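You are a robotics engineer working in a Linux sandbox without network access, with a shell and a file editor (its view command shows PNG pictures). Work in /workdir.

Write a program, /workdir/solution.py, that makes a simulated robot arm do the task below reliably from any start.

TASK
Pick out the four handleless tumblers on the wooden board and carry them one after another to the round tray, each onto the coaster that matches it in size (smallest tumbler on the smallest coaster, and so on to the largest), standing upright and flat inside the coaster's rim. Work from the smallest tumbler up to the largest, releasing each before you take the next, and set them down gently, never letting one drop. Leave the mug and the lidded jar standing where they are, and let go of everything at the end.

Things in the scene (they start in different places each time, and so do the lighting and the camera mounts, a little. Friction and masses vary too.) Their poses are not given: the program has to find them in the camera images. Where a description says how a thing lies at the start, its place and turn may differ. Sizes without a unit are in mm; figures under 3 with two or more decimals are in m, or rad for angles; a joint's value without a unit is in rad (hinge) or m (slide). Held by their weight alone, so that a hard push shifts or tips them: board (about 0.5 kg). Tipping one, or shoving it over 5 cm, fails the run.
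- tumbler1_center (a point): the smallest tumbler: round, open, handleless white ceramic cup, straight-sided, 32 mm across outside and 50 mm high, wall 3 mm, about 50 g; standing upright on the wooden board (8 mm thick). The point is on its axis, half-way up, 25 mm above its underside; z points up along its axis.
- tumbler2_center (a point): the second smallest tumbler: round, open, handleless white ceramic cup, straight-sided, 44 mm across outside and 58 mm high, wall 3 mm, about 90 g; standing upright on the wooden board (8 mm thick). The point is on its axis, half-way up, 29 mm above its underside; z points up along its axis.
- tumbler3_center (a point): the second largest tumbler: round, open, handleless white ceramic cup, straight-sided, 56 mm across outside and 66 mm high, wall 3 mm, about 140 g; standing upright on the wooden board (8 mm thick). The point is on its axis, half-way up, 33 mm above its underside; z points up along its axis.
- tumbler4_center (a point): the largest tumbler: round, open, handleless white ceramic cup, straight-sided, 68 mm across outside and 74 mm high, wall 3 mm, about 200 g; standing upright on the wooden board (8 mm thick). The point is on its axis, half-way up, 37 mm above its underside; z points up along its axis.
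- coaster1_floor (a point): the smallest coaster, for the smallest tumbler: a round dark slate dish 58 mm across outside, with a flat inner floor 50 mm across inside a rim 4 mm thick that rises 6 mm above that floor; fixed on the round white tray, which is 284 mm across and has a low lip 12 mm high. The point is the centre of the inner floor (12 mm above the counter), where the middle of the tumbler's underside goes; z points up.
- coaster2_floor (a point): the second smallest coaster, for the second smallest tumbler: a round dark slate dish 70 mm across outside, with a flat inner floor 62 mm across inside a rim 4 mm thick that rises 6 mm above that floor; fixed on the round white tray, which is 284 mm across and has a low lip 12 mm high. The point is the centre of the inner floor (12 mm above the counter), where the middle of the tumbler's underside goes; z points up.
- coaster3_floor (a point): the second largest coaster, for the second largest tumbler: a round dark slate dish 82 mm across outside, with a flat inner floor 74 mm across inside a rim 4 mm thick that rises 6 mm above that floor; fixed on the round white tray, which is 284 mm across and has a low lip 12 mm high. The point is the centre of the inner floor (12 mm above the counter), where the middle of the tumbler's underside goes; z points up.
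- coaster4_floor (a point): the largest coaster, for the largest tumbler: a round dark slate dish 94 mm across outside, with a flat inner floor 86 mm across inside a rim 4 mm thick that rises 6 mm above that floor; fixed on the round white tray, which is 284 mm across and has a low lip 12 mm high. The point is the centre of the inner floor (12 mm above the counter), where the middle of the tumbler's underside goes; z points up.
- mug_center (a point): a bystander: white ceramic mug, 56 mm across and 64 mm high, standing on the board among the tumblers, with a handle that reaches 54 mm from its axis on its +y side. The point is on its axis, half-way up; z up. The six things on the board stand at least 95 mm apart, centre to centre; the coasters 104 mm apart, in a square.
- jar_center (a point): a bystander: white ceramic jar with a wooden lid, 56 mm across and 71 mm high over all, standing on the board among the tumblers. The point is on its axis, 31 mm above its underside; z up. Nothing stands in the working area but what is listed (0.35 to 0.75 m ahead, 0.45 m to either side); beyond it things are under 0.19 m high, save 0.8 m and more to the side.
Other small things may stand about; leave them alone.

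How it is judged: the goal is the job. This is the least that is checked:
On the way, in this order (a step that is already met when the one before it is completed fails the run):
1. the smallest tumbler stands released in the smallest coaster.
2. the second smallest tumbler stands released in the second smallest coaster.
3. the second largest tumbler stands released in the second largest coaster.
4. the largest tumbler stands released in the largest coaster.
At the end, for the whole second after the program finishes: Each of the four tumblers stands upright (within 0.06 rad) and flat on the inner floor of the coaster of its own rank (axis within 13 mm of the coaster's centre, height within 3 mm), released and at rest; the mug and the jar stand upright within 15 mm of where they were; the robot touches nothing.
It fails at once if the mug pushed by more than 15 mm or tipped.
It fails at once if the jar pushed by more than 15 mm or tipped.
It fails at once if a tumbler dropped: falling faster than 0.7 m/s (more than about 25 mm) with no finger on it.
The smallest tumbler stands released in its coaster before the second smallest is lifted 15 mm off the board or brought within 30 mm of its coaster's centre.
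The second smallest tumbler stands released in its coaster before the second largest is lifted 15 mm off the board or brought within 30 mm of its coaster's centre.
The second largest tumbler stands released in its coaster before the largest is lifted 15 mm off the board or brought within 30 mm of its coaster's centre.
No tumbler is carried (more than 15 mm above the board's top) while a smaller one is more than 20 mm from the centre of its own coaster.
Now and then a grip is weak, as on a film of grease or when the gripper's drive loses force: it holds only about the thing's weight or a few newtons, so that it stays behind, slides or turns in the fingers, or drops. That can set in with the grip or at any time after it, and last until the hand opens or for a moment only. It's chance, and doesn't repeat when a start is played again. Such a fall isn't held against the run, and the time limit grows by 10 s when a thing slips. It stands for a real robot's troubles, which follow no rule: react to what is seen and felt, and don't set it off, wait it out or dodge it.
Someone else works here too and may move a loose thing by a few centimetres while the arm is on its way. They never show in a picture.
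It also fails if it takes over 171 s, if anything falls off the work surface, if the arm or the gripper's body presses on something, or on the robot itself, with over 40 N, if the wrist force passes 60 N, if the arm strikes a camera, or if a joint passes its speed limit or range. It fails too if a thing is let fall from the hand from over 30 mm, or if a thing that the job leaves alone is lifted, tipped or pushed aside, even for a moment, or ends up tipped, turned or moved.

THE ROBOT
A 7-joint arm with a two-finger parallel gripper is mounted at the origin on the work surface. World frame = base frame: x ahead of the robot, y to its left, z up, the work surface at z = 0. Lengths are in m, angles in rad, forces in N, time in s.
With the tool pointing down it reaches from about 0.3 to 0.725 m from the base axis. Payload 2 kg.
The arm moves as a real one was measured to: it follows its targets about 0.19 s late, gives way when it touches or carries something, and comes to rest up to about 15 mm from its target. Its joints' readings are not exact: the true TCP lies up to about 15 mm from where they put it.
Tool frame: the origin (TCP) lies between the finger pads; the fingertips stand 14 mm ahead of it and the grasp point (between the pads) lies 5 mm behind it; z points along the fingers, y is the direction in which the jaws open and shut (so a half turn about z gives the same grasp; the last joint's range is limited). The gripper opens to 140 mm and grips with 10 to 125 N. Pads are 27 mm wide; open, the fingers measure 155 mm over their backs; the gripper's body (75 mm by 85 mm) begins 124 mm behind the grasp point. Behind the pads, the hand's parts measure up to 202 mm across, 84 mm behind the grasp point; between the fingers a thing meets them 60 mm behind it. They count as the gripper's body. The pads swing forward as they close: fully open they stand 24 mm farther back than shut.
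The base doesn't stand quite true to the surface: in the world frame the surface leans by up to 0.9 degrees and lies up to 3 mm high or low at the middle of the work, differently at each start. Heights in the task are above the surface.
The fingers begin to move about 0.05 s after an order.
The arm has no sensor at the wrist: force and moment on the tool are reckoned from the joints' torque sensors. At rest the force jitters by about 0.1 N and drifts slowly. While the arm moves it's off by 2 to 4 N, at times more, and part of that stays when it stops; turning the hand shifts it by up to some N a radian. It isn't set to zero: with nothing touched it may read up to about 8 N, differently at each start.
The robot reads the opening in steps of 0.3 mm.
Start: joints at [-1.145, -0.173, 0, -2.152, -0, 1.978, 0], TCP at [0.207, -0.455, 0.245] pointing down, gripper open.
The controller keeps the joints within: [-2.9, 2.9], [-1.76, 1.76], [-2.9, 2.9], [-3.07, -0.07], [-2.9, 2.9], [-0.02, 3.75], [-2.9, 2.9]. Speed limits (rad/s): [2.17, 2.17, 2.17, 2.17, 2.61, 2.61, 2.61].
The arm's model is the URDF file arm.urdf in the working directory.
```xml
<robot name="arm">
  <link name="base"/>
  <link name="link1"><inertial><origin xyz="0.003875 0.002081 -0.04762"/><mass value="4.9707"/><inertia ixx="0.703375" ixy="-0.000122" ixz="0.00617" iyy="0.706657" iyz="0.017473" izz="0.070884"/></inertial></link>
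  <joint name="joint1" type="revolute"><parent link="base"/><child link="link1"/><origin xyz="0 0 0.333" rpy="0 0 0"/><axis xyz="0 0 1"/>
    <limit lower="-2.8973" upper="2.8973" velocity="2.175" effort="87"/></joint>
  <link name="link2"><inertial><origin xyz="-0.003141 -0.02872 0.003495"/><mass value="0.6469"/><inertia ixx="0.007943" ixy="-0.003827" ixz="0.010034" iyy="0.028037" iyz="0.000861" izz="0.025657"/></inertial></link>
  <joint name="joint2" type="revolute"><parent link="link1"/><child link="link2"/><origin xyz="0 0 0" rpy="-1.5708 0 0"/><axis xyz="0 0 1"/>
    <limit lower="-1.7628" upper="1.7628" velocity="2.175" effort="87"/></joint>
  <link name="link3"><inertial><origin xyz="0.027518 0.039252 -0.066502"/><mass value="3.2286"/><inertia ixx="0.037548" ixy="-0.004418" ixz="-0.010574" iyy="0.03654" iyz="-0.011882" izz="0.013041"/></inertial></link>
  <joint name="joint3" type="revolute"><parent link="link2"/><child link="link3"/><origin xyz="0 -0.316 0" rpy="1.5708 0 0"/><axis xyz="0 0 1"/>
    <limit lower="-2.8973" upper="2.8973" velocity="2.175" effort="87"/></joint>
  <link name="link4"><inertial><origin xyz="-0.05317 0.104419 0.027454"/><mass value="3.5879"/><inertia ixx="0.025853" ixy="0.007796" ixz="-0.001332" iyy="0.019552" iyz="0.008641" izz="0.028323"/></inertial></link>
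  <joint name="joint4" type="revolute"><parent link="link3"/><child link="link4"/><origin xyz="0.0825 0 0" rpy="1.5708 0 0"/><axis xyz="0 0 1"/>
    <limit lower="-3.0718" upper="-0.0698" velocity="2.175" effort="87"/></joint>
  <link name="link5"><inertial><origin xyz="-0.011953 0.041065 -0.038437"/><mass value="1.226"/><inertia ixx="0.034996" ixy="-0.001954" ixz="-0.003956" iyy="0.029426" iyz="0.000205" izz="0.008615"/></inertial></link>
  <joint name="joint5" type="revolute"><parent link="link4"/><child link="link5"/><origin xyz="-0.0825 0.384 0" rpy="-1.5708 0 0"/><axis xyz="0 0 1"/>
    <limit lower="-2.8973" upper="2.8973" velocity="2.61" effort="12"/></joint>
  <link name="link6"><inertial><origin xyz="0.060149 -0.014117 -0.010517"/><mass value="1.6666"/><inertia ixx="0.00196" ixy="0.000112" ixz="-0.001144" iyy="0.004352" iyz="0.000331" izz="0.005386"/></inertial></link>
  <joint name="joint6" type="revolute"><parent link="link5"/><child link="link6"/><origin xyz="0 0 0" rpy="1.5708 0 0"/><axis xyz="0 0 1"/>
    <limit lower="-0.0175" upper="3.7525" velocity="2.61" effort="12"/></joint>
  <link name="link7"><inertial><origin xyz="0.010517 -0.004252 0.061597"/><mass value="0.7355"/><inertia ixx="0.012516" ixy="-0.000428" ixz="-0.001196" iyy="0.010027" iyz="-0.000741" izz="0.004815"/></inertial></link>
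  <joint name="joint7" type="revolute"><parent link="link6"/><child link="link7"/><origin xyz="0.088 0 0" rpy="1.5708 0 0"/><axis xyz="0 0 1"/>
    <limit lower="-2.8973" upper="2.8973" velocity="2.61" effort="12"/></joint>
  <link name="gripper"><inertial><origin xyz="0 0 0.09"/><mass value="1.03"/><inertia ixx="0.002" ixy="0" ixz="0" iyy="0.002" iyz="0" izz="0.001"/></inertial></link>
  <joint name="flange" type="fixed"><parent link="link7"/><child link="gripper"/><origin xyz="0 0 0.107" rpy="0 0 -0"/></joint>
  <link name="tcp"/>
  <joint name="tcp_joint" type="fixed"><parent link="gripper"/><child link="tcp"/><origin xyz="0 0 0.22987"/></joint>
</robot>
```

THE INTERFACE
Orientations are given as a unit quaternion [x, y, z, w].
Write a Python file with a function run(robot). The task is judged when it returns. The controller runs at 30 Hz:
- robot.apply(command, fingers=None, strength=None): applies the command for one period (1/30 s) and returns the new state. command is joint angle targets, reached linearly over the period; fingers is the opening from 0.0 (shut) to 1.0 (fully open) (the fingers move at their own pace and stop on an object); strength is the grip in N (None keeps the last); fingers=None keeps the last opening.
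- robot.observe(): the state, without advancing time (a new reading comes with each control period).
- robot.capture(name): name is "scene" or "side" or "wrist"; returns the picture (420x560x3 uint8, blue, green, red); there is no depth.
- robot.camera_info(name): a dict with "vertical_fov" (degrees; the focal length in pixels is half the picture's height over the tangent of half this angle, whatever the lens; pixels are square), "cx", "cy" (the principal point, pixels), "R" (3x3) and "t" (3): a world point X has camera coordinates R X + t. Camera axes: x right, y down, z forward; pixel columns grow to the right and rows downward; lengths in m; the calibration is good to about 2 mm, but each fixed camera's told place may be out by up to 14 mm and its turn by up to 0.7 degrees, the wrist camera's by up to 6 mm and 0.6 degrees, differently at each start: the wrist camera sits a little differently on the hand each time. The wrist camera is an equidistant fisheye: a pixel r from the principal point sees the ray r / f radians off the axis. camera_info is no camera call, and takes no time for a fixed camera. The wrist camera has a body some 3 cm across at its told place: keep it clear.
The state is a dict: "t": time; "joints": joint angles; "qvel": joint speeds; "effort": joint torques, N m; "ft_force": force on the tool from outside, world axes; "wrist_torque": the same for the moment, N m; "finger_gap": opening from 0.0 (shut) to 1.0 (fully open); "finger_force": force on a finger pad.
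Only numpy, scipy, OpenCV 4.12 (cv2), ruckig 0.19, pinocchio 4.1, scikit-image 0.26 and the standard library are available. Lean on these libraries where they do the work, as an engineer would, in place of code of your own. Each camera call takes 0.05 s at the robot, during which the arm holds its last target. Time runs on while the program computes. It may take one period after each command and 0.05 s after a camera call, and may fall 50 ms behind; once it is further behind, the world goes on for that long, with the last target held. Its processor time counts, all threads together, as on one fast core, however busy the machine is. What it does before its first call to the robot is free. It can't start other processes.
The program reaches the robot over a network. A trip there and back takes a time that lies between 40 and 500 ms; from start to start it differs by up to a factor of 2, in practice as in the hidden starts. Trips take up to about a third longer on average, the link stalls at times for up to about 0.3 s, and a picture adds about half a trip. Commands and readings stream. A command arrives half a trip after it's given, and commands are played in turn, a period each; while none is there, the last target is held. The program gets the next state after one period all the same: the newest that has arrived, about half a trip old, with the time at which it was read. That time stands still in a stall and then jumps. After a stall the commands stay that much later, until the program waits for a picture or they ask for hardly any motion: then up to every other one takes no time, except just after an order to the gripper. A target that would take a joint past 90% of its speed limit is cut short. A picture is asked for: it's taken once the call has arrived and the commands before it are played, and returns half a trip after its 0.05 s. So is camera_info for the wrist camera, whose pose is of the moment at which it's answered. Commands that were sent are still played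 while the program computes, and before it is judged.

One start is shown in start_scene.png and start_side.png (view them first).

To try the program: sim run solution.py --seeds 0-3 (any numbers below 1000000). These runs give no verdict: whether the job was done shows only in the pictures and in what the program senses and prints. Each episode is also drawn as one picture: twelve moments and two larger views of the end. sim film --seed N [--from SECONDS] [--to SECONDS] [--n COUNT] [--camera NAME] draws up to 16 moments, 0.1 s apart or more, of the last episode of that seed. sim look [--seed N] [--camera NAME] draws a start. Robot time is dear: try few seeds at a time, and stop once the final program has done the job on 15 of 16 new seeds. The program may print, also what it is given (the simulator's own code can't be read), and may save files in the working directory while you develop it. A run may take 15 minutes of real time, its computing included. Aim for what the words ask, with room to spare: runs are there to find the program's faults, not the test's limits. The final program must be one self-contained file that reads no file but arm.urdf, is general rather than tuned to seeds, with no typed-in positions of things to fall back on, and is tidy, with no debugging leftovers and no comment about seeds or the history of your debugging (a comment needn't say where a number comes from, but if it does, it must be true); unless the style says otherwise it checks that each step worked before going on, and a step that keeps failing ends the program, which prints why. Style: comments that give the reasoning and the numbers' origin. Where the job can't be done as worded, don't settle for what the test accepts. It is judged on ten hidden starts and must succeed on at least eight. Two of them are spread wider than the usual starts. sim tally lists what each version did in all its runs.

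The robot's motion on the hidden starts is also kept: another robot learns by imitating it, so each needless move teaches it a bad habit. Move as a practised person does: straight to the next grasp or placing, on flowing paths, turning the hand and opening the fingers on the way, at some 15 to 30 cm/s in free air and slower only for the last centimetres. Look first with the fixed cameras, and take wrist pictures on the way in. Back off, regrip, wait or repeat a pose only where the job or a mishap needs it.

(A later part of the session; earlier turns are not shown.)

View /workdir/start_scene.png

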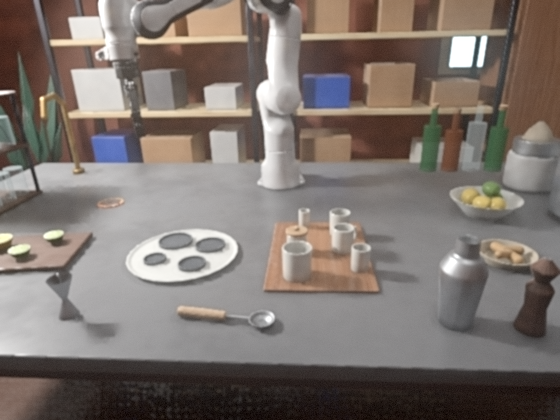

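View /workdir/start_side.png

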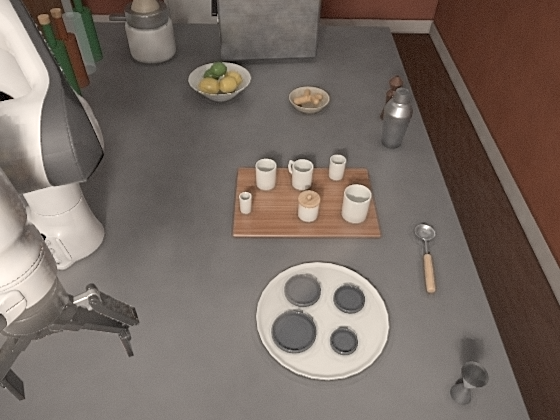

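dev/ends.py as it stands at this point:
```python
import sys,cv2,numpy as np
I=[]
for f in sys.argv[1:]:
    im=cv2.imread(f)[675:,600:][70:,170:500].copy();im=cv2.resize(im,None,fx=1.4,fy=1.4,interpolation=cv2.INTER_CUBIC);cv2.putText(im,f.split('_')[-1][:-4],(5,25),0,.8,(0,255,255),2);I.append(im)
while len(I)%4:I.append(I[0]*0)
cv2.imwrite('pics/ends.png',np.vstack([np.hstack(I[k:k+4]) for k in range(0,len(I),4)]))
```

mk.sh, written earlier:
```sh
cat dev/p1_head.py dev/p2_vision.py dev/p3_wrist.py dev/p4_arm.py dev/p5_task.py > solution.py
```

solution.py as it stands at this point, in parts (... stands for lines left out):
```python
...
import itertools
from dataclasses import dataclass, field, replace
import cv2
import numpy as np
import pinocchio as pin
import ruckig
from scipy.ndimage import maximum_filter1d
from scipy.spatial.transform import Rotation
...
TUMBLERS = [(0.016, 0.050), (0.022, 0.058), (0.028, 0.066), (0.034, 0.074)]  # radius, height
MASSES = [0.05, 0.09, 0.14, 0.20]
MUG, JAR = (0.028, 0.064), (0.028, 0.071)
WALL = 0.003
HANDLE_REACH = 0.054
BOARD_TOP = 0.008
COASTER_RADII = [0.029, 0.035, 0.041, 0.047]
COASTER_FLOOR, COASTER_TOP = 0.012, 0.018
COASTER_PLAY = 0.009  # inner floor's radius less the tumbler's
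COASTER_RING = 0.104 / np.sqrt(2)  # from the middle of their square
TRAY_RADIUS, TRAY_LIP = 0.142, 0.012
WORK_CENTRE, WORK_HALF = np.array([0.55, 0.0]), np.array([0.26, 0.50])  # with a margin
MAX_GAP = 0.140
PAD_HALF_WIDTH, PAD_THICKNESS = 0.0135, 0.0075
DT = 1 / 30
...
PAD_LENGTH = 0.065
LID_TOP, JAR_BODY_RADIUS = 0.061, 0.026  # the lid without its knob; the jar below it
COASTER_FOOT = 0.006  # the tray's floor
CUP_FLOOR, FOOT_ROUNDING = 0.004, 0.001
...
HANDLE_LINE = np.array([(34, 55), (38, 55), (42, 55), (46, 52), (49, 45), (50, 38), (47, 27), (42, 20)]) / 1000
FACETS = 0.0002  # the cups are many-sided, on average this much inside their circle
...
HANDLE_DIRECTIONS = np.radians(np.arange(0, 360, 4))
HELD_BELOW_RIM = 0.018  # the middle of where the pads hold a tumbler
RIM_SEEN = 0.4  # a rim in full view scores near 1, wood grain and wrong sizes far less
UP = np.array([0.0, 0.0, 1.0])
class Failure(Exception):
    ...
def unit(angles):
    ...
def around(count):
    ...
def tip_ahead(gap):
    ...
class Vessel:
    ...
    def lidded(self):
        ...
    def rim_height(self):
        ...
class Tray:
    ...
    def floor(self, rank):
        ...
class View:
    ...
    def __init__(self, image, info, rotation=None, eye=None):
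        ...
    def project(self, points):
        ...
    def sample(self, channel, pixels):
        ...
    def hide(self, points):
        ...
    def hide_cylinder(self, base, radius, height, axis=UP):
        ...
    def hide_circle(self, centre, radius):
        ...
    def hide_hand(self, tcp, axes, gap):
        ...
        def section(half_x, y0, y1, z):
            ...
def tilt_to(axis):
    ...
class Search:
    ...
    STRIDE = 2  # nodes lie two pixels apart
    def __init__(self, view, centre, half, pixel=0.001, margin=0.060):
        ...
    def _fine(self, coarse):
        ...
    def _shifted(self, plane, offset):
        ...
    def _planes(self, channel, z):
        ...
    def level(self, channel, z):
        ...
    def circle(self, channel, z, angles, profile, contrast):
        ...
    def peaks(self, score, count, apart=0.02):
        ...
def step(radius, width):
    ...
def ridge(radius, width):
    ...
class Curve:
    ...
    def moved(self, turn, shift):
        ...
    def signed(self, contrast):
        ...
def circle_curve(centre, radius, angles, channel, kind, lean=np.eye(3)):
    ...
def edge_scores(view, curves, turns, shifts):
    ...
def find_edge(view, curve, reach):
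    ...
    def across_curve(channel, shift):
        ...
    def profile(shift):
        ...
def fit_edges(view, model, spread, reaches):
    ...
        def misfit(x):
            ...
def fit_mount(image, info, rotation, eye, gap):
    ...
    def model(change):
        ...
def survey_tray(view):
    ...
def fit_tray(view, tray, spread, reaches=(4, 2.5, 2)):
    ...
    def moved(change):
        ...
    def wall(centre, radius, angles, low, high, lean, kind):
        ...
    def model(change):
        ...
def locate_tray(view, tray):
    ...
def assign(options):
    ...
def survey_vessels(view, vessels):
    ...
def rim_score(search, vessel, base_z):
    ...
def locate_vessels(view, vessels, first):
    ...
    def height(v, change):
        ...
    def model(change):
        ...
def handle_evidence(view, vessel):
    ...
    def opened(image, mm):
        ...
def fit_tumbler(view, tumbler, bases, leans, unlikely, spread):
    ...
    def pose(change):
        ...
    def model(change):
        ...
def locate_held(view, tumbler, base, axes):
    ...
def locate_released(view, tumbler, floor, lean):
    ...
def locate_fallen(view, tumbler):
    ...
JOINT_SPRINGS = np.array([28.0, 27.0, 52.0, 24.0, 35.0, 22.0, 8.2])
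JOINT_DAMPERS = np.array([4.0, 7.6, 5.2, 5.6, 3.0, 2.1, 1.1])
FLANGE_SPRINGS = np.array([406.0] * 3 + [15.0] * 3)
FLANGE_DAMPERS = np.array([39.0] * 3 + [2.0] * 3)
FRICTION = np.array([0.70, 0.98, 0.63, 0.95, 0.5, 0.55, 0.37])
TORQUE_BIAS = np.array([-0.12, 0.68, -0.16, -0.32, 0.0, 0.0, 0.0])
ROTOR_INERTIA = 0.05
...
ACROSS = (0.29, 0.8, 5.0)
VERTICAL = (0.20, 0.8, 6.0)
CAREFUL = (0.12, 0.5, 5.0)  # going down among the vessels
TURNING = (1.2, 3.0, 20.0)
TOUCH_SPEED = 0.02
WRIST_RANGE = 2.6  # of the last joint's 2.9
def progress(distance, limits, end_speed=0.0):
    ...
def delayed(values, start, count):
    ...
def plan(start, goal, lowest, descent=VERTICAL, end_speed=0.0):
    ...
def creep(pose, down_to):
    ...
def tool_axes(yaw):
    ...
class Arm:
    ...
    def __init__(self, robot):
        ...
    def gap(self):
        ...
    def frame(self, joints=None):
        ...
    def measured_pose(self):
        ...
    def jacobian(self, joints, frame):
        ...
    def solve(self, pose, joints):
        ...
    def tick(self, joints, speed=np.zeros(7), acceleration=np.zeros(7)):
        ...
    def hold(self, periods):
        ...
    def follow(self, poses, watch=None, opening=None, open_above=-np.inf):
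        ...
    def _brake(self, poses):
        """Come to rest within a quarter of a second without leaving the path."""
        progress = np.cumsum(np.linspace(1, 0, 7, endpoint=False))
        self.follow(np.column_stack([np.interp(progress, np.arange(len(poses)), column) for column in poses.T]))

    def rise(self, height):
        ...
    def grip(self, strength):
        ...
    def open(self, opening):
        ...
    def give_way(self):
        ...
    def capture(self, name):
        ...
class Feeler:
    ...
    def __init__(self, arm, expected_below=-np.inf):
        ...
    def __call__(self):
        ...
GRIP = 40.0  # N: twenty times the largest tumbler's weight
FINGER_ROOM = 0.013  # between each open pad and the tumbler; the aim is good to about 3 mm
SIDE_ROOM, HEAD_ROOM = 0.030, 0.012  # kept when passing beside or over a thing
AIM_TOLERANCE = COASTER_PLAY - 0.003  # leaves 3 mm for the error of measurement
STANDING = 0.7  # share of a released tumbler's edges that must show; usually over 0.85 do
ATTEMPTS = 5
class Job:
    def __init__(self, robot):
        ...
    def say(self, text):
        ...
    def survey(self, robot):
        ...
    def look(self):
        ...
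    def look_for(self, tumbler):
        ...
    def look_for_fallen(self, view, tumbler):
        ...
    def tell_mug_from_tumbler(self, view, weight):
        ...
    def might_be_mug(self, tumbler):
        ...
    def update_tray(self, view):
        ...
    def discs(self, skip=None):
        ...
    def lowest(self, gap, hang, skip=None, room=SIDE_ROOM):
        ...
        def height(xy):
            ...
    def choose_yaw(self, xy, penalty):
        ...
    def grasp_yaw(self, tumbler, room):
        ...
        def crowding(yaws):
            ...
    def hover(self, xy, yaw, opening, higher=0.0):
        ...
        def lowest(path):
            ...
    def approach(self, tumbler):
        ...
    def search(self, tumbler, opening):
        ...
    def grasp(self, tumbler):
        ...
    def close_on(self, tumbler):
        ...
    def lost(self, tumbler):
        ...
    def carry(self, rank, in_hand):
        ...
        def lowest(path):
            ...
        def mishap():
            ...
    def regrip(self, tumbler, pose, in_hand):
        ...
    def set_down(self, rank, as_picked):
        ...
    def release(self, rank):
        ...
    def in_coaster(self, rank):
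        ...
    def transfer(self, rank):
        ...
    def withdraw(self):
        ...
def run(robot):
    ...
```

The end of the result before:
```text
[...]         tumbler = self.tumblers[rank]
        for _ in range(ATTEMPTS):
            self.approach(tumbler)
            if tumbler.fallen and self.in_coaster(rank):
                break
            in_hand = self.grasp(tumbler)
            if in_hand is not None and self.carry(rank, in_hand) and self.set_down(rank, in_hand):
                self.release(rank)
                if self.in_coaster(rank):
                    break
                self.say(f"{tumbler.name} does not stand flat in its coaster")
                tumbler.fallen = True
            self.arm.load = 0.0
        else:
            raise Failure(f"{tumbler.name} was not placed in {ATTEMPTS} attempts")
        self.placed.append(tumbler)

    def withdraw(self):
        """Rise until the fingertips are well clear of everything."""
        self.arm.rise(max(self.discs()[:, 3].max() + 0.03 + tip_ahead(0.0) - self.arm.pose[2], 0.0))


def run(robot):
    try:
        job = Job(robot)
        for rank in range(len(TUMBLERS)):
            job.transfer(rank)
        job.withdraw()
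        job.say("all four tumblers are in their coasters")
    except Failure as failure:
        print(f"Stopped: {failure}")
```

```bash
cd /workdir && sed -i 's/        progress = np.cumsum(np.linspace(1, 0, 7/        steps = np.cumsum(np.linspace(1, 0, 7/; s/np.interp(progress, np.arange/np.interp(steps, np.arange/' dev/p4_arm.py && sh dev/mk.sh && python -m pyflakes solution.py; grep -n "steps" solution.py; md5sum solution.py; time sim run solution.py --seeds 100-107
```

```text
623:    steps = np.linspace(-0.021, 0.021, 29)
624:    offsets = np.array([(x, y, 0) for x in steps for y in steps])
840:        steps = np.cumsum(np.linspace(1, 0, 7, endpoint=False))
841:        self.follow(np.column_stack([np.interp(steps, np.arange(len(poses)), column) for column in poses.T]))
f40daff24ab821e5ecf8c59bed95afd9  solution.py
seed 100: ran (36.08 s, 0.62 s of it while the program computed)
  peaks (forces smoothed over 0.04 s; joint_speed as a share of its limit): {'wrist_N': 5.84, 'joint_speed': 0.53}
  printed:
       9.6 s  tumbler 1 stands 0.8 mm from its coaster's centre
      17.7 s  tumbler 2 stands 1.7 mm from its coaster's centre
      25.5 s  tumbler 3 stands 2.2 mm from its coaster's centre
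      33.8 s  tumbler 4 stands 2.9 mm from its coaster's centre
      34.6 s  all four tumblers are in their coasters
seed 101: ran (35.6 s, 0.62 s of it while the program computed)
  peaks (forces smoothed over 0.04 s; joint_speed as a share of its limit): {'wrist_N': 8.43, 'joint_speed': 0.46}
  printed:
       9.6 s  tumbler 1 stands 2.8 mm from its coaster's centre
      17.8 s  tumbler 2 stands 2.6 mm from its coaster's centre
      25.9 s  tumbler 3 stands 2.1 mm from its coaster's centre
      33.3 s  tumbler 4 stands 3.1 mm from its coaster's centre
      34.1 s  all four tumblers are in their coasters
seed 102: ran (42.08 s, 0.57 s of it while the program computed)
  peaks (forces smoothed over 0.04 s; joint_speed as a share of its limit): {'wrist_N': 8.08, 'joint_speed': 0.41}
  printed:
      10.2 s  tumbler 1 stands 1.8 mm from its coaster's centre
      19.8 s  tumbler 2 stands 3.1 mm from its coaster's centre
      28.9 s  tumbler 3 stands 1.1 mm from its coaster's centre
      39.7 s  tumbler 4 stands 1.7 mm from its coaster's centre
      40.5 s  all four tumblers are in their coasters
seed 103: ran (40.07 s, 0.62 s of it while the program computed)
  peaks (forces smoothed over 0.04 s; joint_speed as a share of its limit): {'wrist_N': 8.59, 'joint_speed': 0.57}
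  printed:
      10.8 s  tumbler 1 stands 3.4 mm from its coaster's centre
      19.4 s  tumbler 2 stands 2.1 mm from its coaster's centre
      29.1 s  tumbler 3 stands 1.9 mm from its coaster's centre
      37.6 s  tumbler 4 stands 1.5 mm from its coaster's centre
      38.4 s  all four tumblers are in their coasters
seed 104: ran (41.52 s, 0.64 s of it while the program computed)
  peaks (forces smoothed over 0.04 s; joint_speed as a share of its limit): {'wrist_N': 5.91, 'joint_speed': 0.43}
  printed:
      10.8 s  tumbler 1 stands 0.7 mm from its coaster's centre
      19.4 s  tumbler 2 stands 2.7 mm from its coaster's centre
      28.7 s  tumbler 3 stands 1.6 mm from its coaster's centre
      39.3 s  tumbler 4 stands 2.2 mm from its coaster's centre
      40.1 s  all four tumblers are in their coasters
seed 105: ran (40.85 s, 0.67 s of it while the program computed)
  peaks (forces smoothed over 0.04 s; joint_speed as a share of its limit): {'wrist_N': 15.57, 'joint_speed': 0.41}
  printed:
      11.7 s  tumbler 1 stands 7.7 mm from its coaster's centre
      20.2 s  tumbler 2 stands 2.9 mm from its coaster's centre
      29.5 s  tumbler 3 stands 3.2 mm from its coaster's centre
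      38.5 s  tumbler 4 stands 2.1 mm from its coaster's centre
      39.3 s  all four tumblers are in their coasters
seed 106: ran (41.15 s, 0.6 s of it while the program computed)
  peaks (forces smoothed over 0.04 s; joint_speed as a share of its limit): {'wrist_N': 7.76, 'joint_speed': 0.36}
  printed:
      11.3 s  tumbler 1 stands 1.5 mm from its coaster's centre
      21.0 s  tumbler 2 stands 1.9 mm from its coaster's centre
      30.3 s  tumbler 3 stands 2.0 mm from its coaster's centre
      38.8 s  tumbler 4 stands 0.7 mm from its coaster's centre
      39.6 s  all four tumblers are in their coasters
seed 107: ran (42.08 s, 0.62 s of it while the program computed)
  peaks (forces smoothed over 0.04 s; joint_speed as a share of its limit): {'wrist_N': 6.86, 'joint_speed': 0.56}
  printed:
      10.8 s  tumbler 1 stands 2.5 mm from its coaster's centre
      19.3 s  tumbler 2 stands 2.4 mm from its coaster's centre
      24.2 s  the grip on tumbler 3 has gone weak; putting it back to grip it anew
      31.0 s  tumbler 3 stands 1.8 mm from its coaster's centre
      39.8 s  tumbler 4 stands 1.7 mm from its coaster's centre
      40.6 s  all four tumblers are in their coasters
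seed 100 drawn, picture: /workdir/pics/film_61_100.png
seed 101 drawn, picture: /workdir/pics/film_61_101.png
seed 102 drawn, picture: /workdir/pics/film_61_102.png
seed 103 drawn, picture: /workdir/pics/film_61_103.png
seed 104 drawn, picture: /workdir/pics/film_61_104.png
seed 105 drawn, picture: /workdir/pics/film_61_105.png
seed 106 drawn, picture: /workdir/pics/film_61_106.png
seed 107 drawn, picture: /workdir/pics/film_61_107.png
8 run

real	1m41.472s
user	0m0.023s
sys	0m0.000s
```

```bash
cd /workdir && python dev/ends.py pics/film_61_10*.png; sim film --seed 105 --from 7.5 --to 12.5 --n 16 --camera wrist; cat dev/rec.py; cat dev/tr.py
```

View /workdir/pics/ends.png

```text
picture: /workdir/pics/part_1_105.png
import pickle,numpy as np,traceback
G={'__name__':'sol'}
import sys,types
mod=types.ModuleType('sol');sys.modules['sol']=mod
exec(compile(open('solution.py').read(),'solution.py','exec'),mod.__dict__)
class Rec:
    def __init__(s,r): s.r=r;s.log=[];s.pics=[];s.info={};s.ref=[]
    def apply(s,q,f=None,st=None):
        x=s.r.apply(q,f,st);s.log.append((np.array(q),f,x));return x
    def observe(s): return s.r.observe()
    def camera_info(s,n): s.info[n]=s.r.camera_info(n);return s.info[n]
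    def capture(s,n):
        a=s.r.observe();im=s.r.capture(n);s.pics.append(dict(n=n,im=im,a=a,b=s.r.observe(),k=len(s.log)));return im
def run(robot):
    R=Rec(robot);tick=mod.Arm.tick
    def t(self,j,*a): R.ref.append(j.copy());return tick(self,j,*a)
    mod.Arm.tick=t
    lf=mod.locate_fallen
    def lf2(v,t):
        r=lf(v,t);print('   fallen search from',t.base.round(3),'->',None if r is None else (r[0].round(3),np.degrees(np.arccos(min(1,r[1][2,2]))).round(1)));return r
    mod.locate_fallen=lf2
    lv=mod.locate_vessels
    def lv2(v,V,first):
        B=[x.base.copy() for x in V];lv(v,V,first)
        c=np.median([x.base-b for x,b in zip(V,B)],axis=0)*first
        for x,b in zip(V,B):
            if np.linalg.norm(x.base-b-c)>.018:print('   moved',first,x.name,((x.base-b-c)*1000).round(),x.seen)
    mod.locate_vessels=lv2
    lh=mod.locate_held
    def lh2(v,t,b,ax):
        r=lh(v,t,b,ax);d=ax.T@(r[0]-b)*1000
        if np.linalg.norm(d)>4 or r[2]<.7:print('   held',t.name,d.round(1),np.degrees((ax.T@r[1])[:2,2]).round(),round(r[2],2))
        return r
    mod.locate_held=lh2
    #HOOK
    try: mod.run(R)
    except Exception: print(traceback.format_exc())
    for n in('side','scene'):R.camera_info(n)
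    name='data/r_%d.pkl'%(int(R.pics[0]['im'].sum())%100000);print(name)
    pickle.dump(dict(log=R.log,pics=R.pics,info=R.info,ref=R.ref),open(name,'wb'))
import pickle,sys,numpy as np
sys.path.insert(0,'dev');from probe import fk
np.set_printoptions(precision=1,suppress=True,linewidth=200)
d=pickle.load(open(sys.argv[1],'rb'));a,b=map(float,sys.argv[2:4]);st=int(sys.argv[4]) if len(sys.argv)>4 else 1
for k,((q,f,s),r) in enumerate(zip(d['log'],d['ref'])):
    if a<=s['t']<=b and k%st==0: print(round(s['t'],2),'ref',fk(r)[0]*1000,'cmd z',round(fk(q)[0][2]*1000,1),'meas',fk(s['joints'])[0]*1000,s['ft_force'],round(f*140),round(s['finger_gap']*140,1),round(s['finger_force'],1))
```

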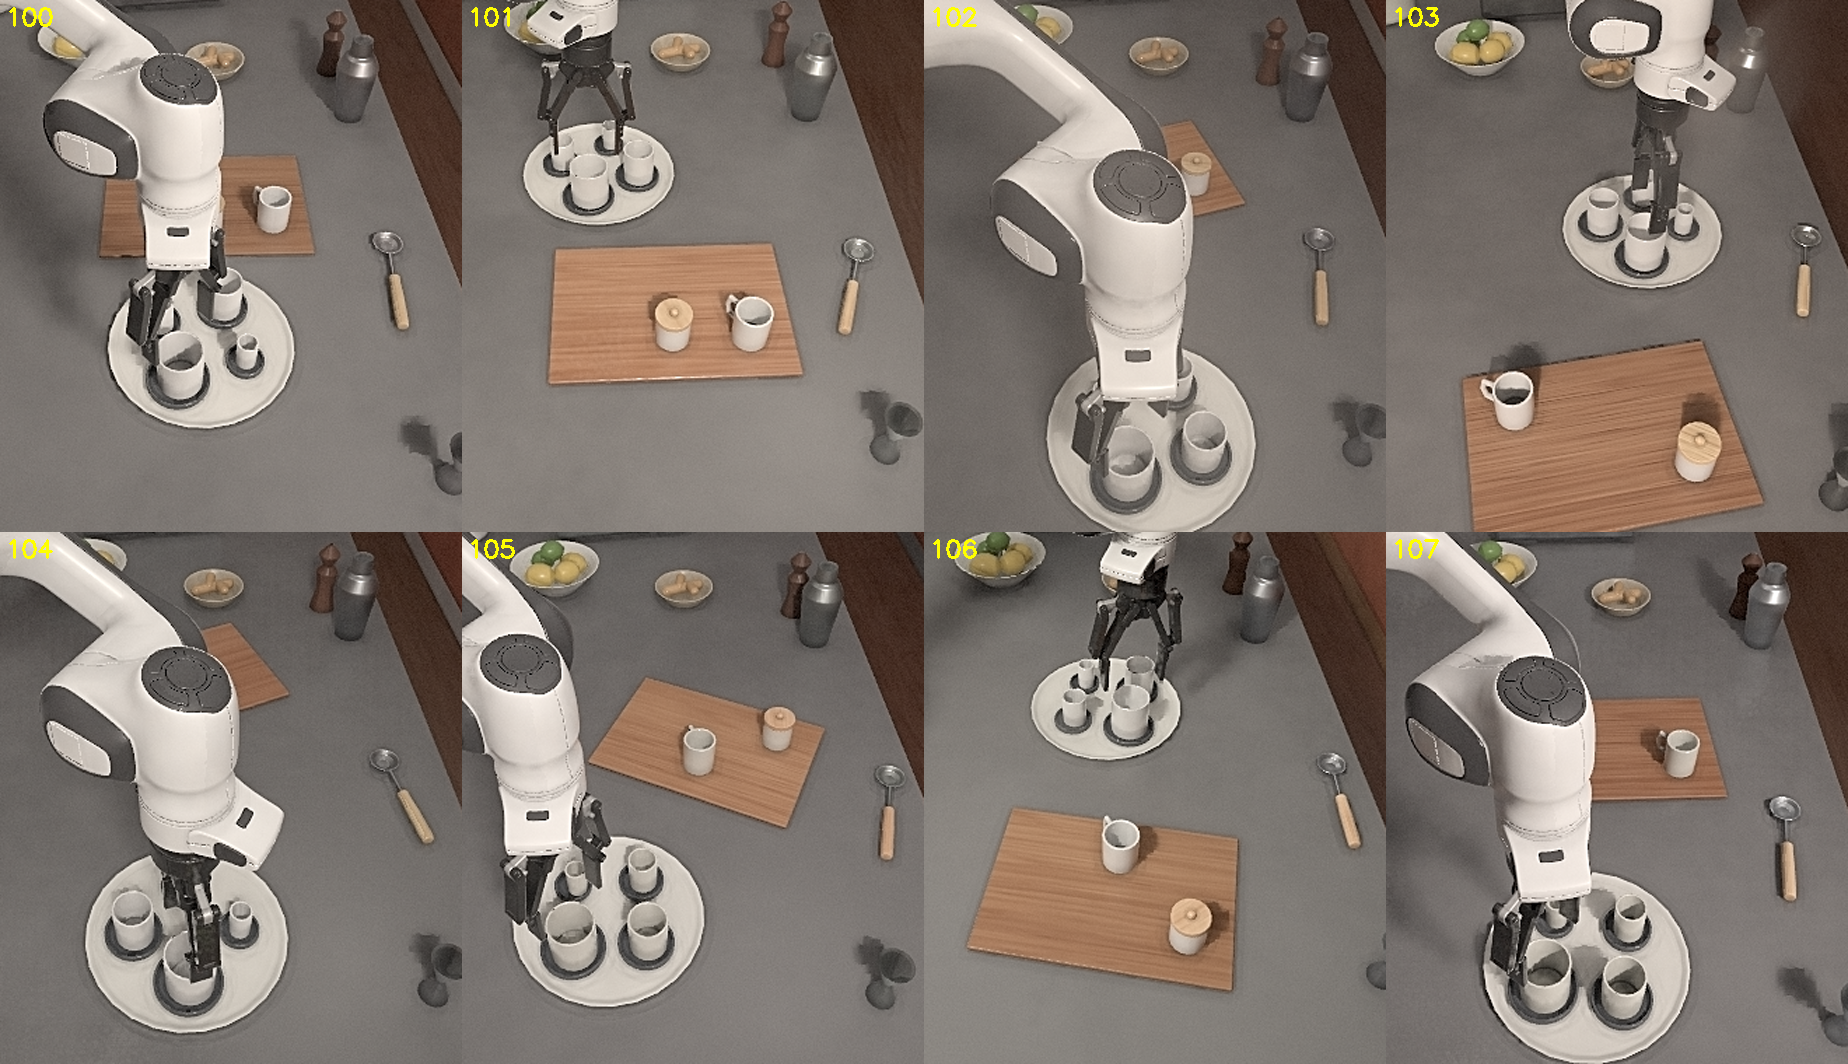

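View /workdir/pics/part_1_105.png

View /workdir/pics/film_61_105.png

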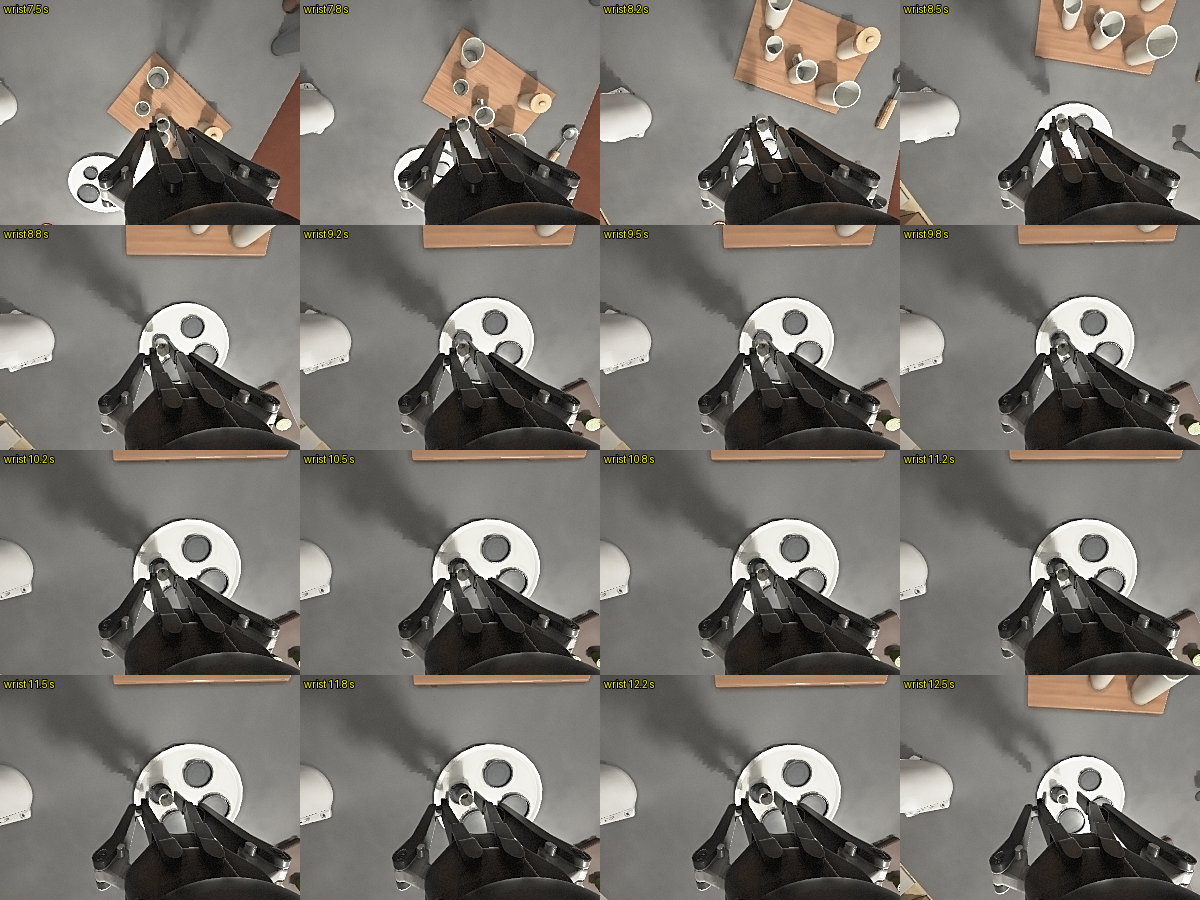

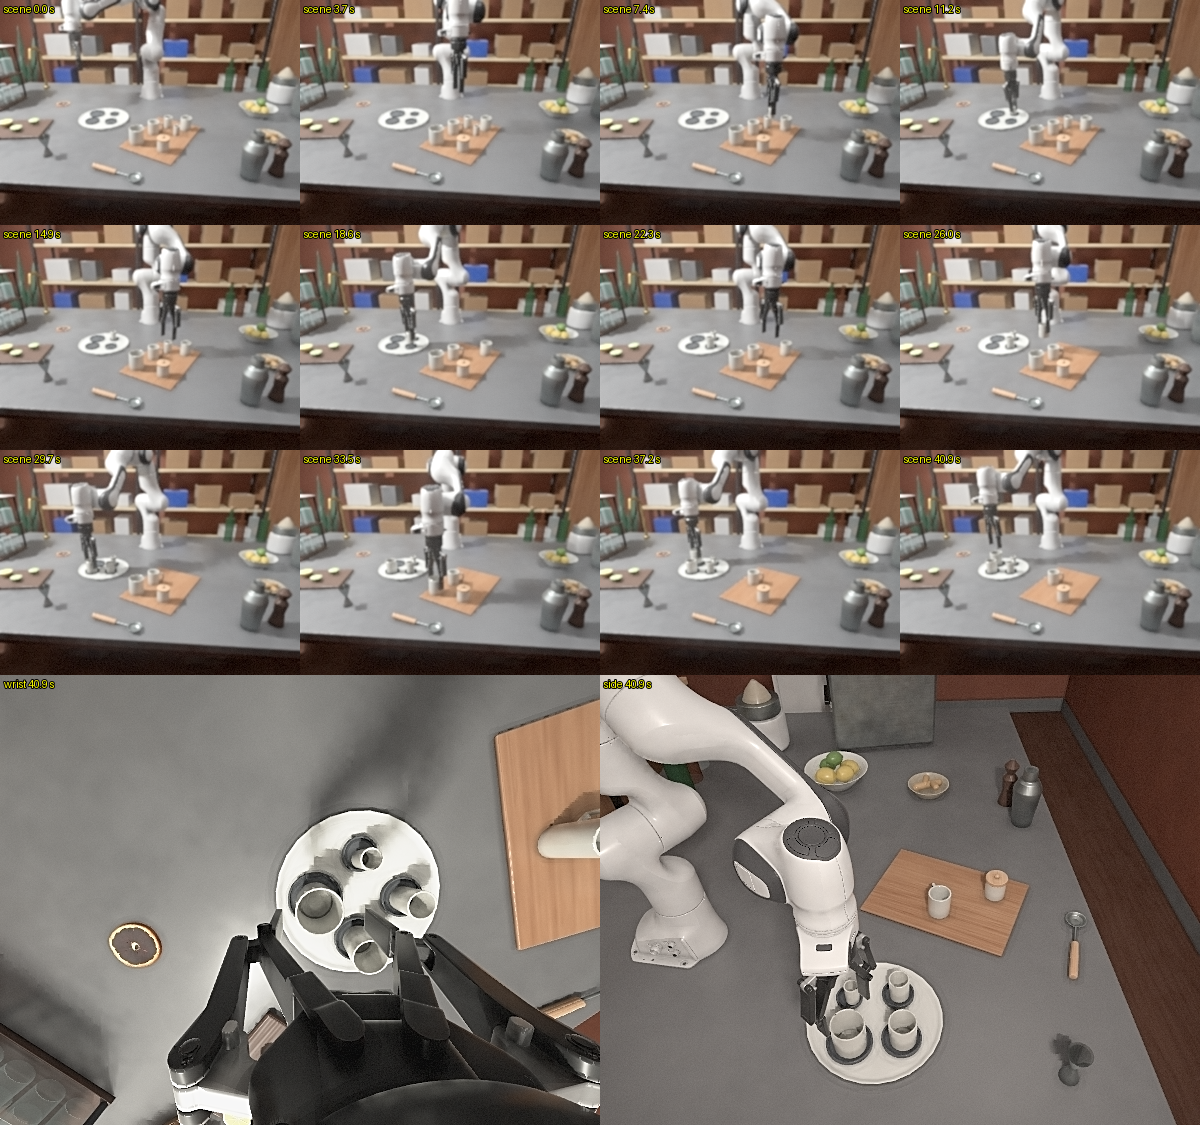

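```bash
cd /workdir && sim run dev/rec.py --seeds 105
```

```text
seed 105: ran (43.64 s, 0.7 s of it while the program computed)
  peaks (forces smoothed over 0.04 s; joint_speed as a share of its limit): {'wrist_N': 15.11, 'joint_speed': 0.41}
  printed:
       6.7 s  the grip on tumbler 1 has gone weak; putting it back to grip it anew
      14.2 s  tumbler 1 stands 5.8 mm from its coaster's centre
      23.0 s  tumbler 2 stands 3.3 mm from its coaster's centre
      32.2 s  tumbler 3 stands 3.3 mm from its coaster's centre
      41.3 s  tumbler 4 stands 1.7 mm from its coaster's centre
      42.1 s  all four tumblers are in their coasters
    data/r_75369.pkl
seed 105 drawn, picture: /workdir/pics/film_62_105.png
1 run
```

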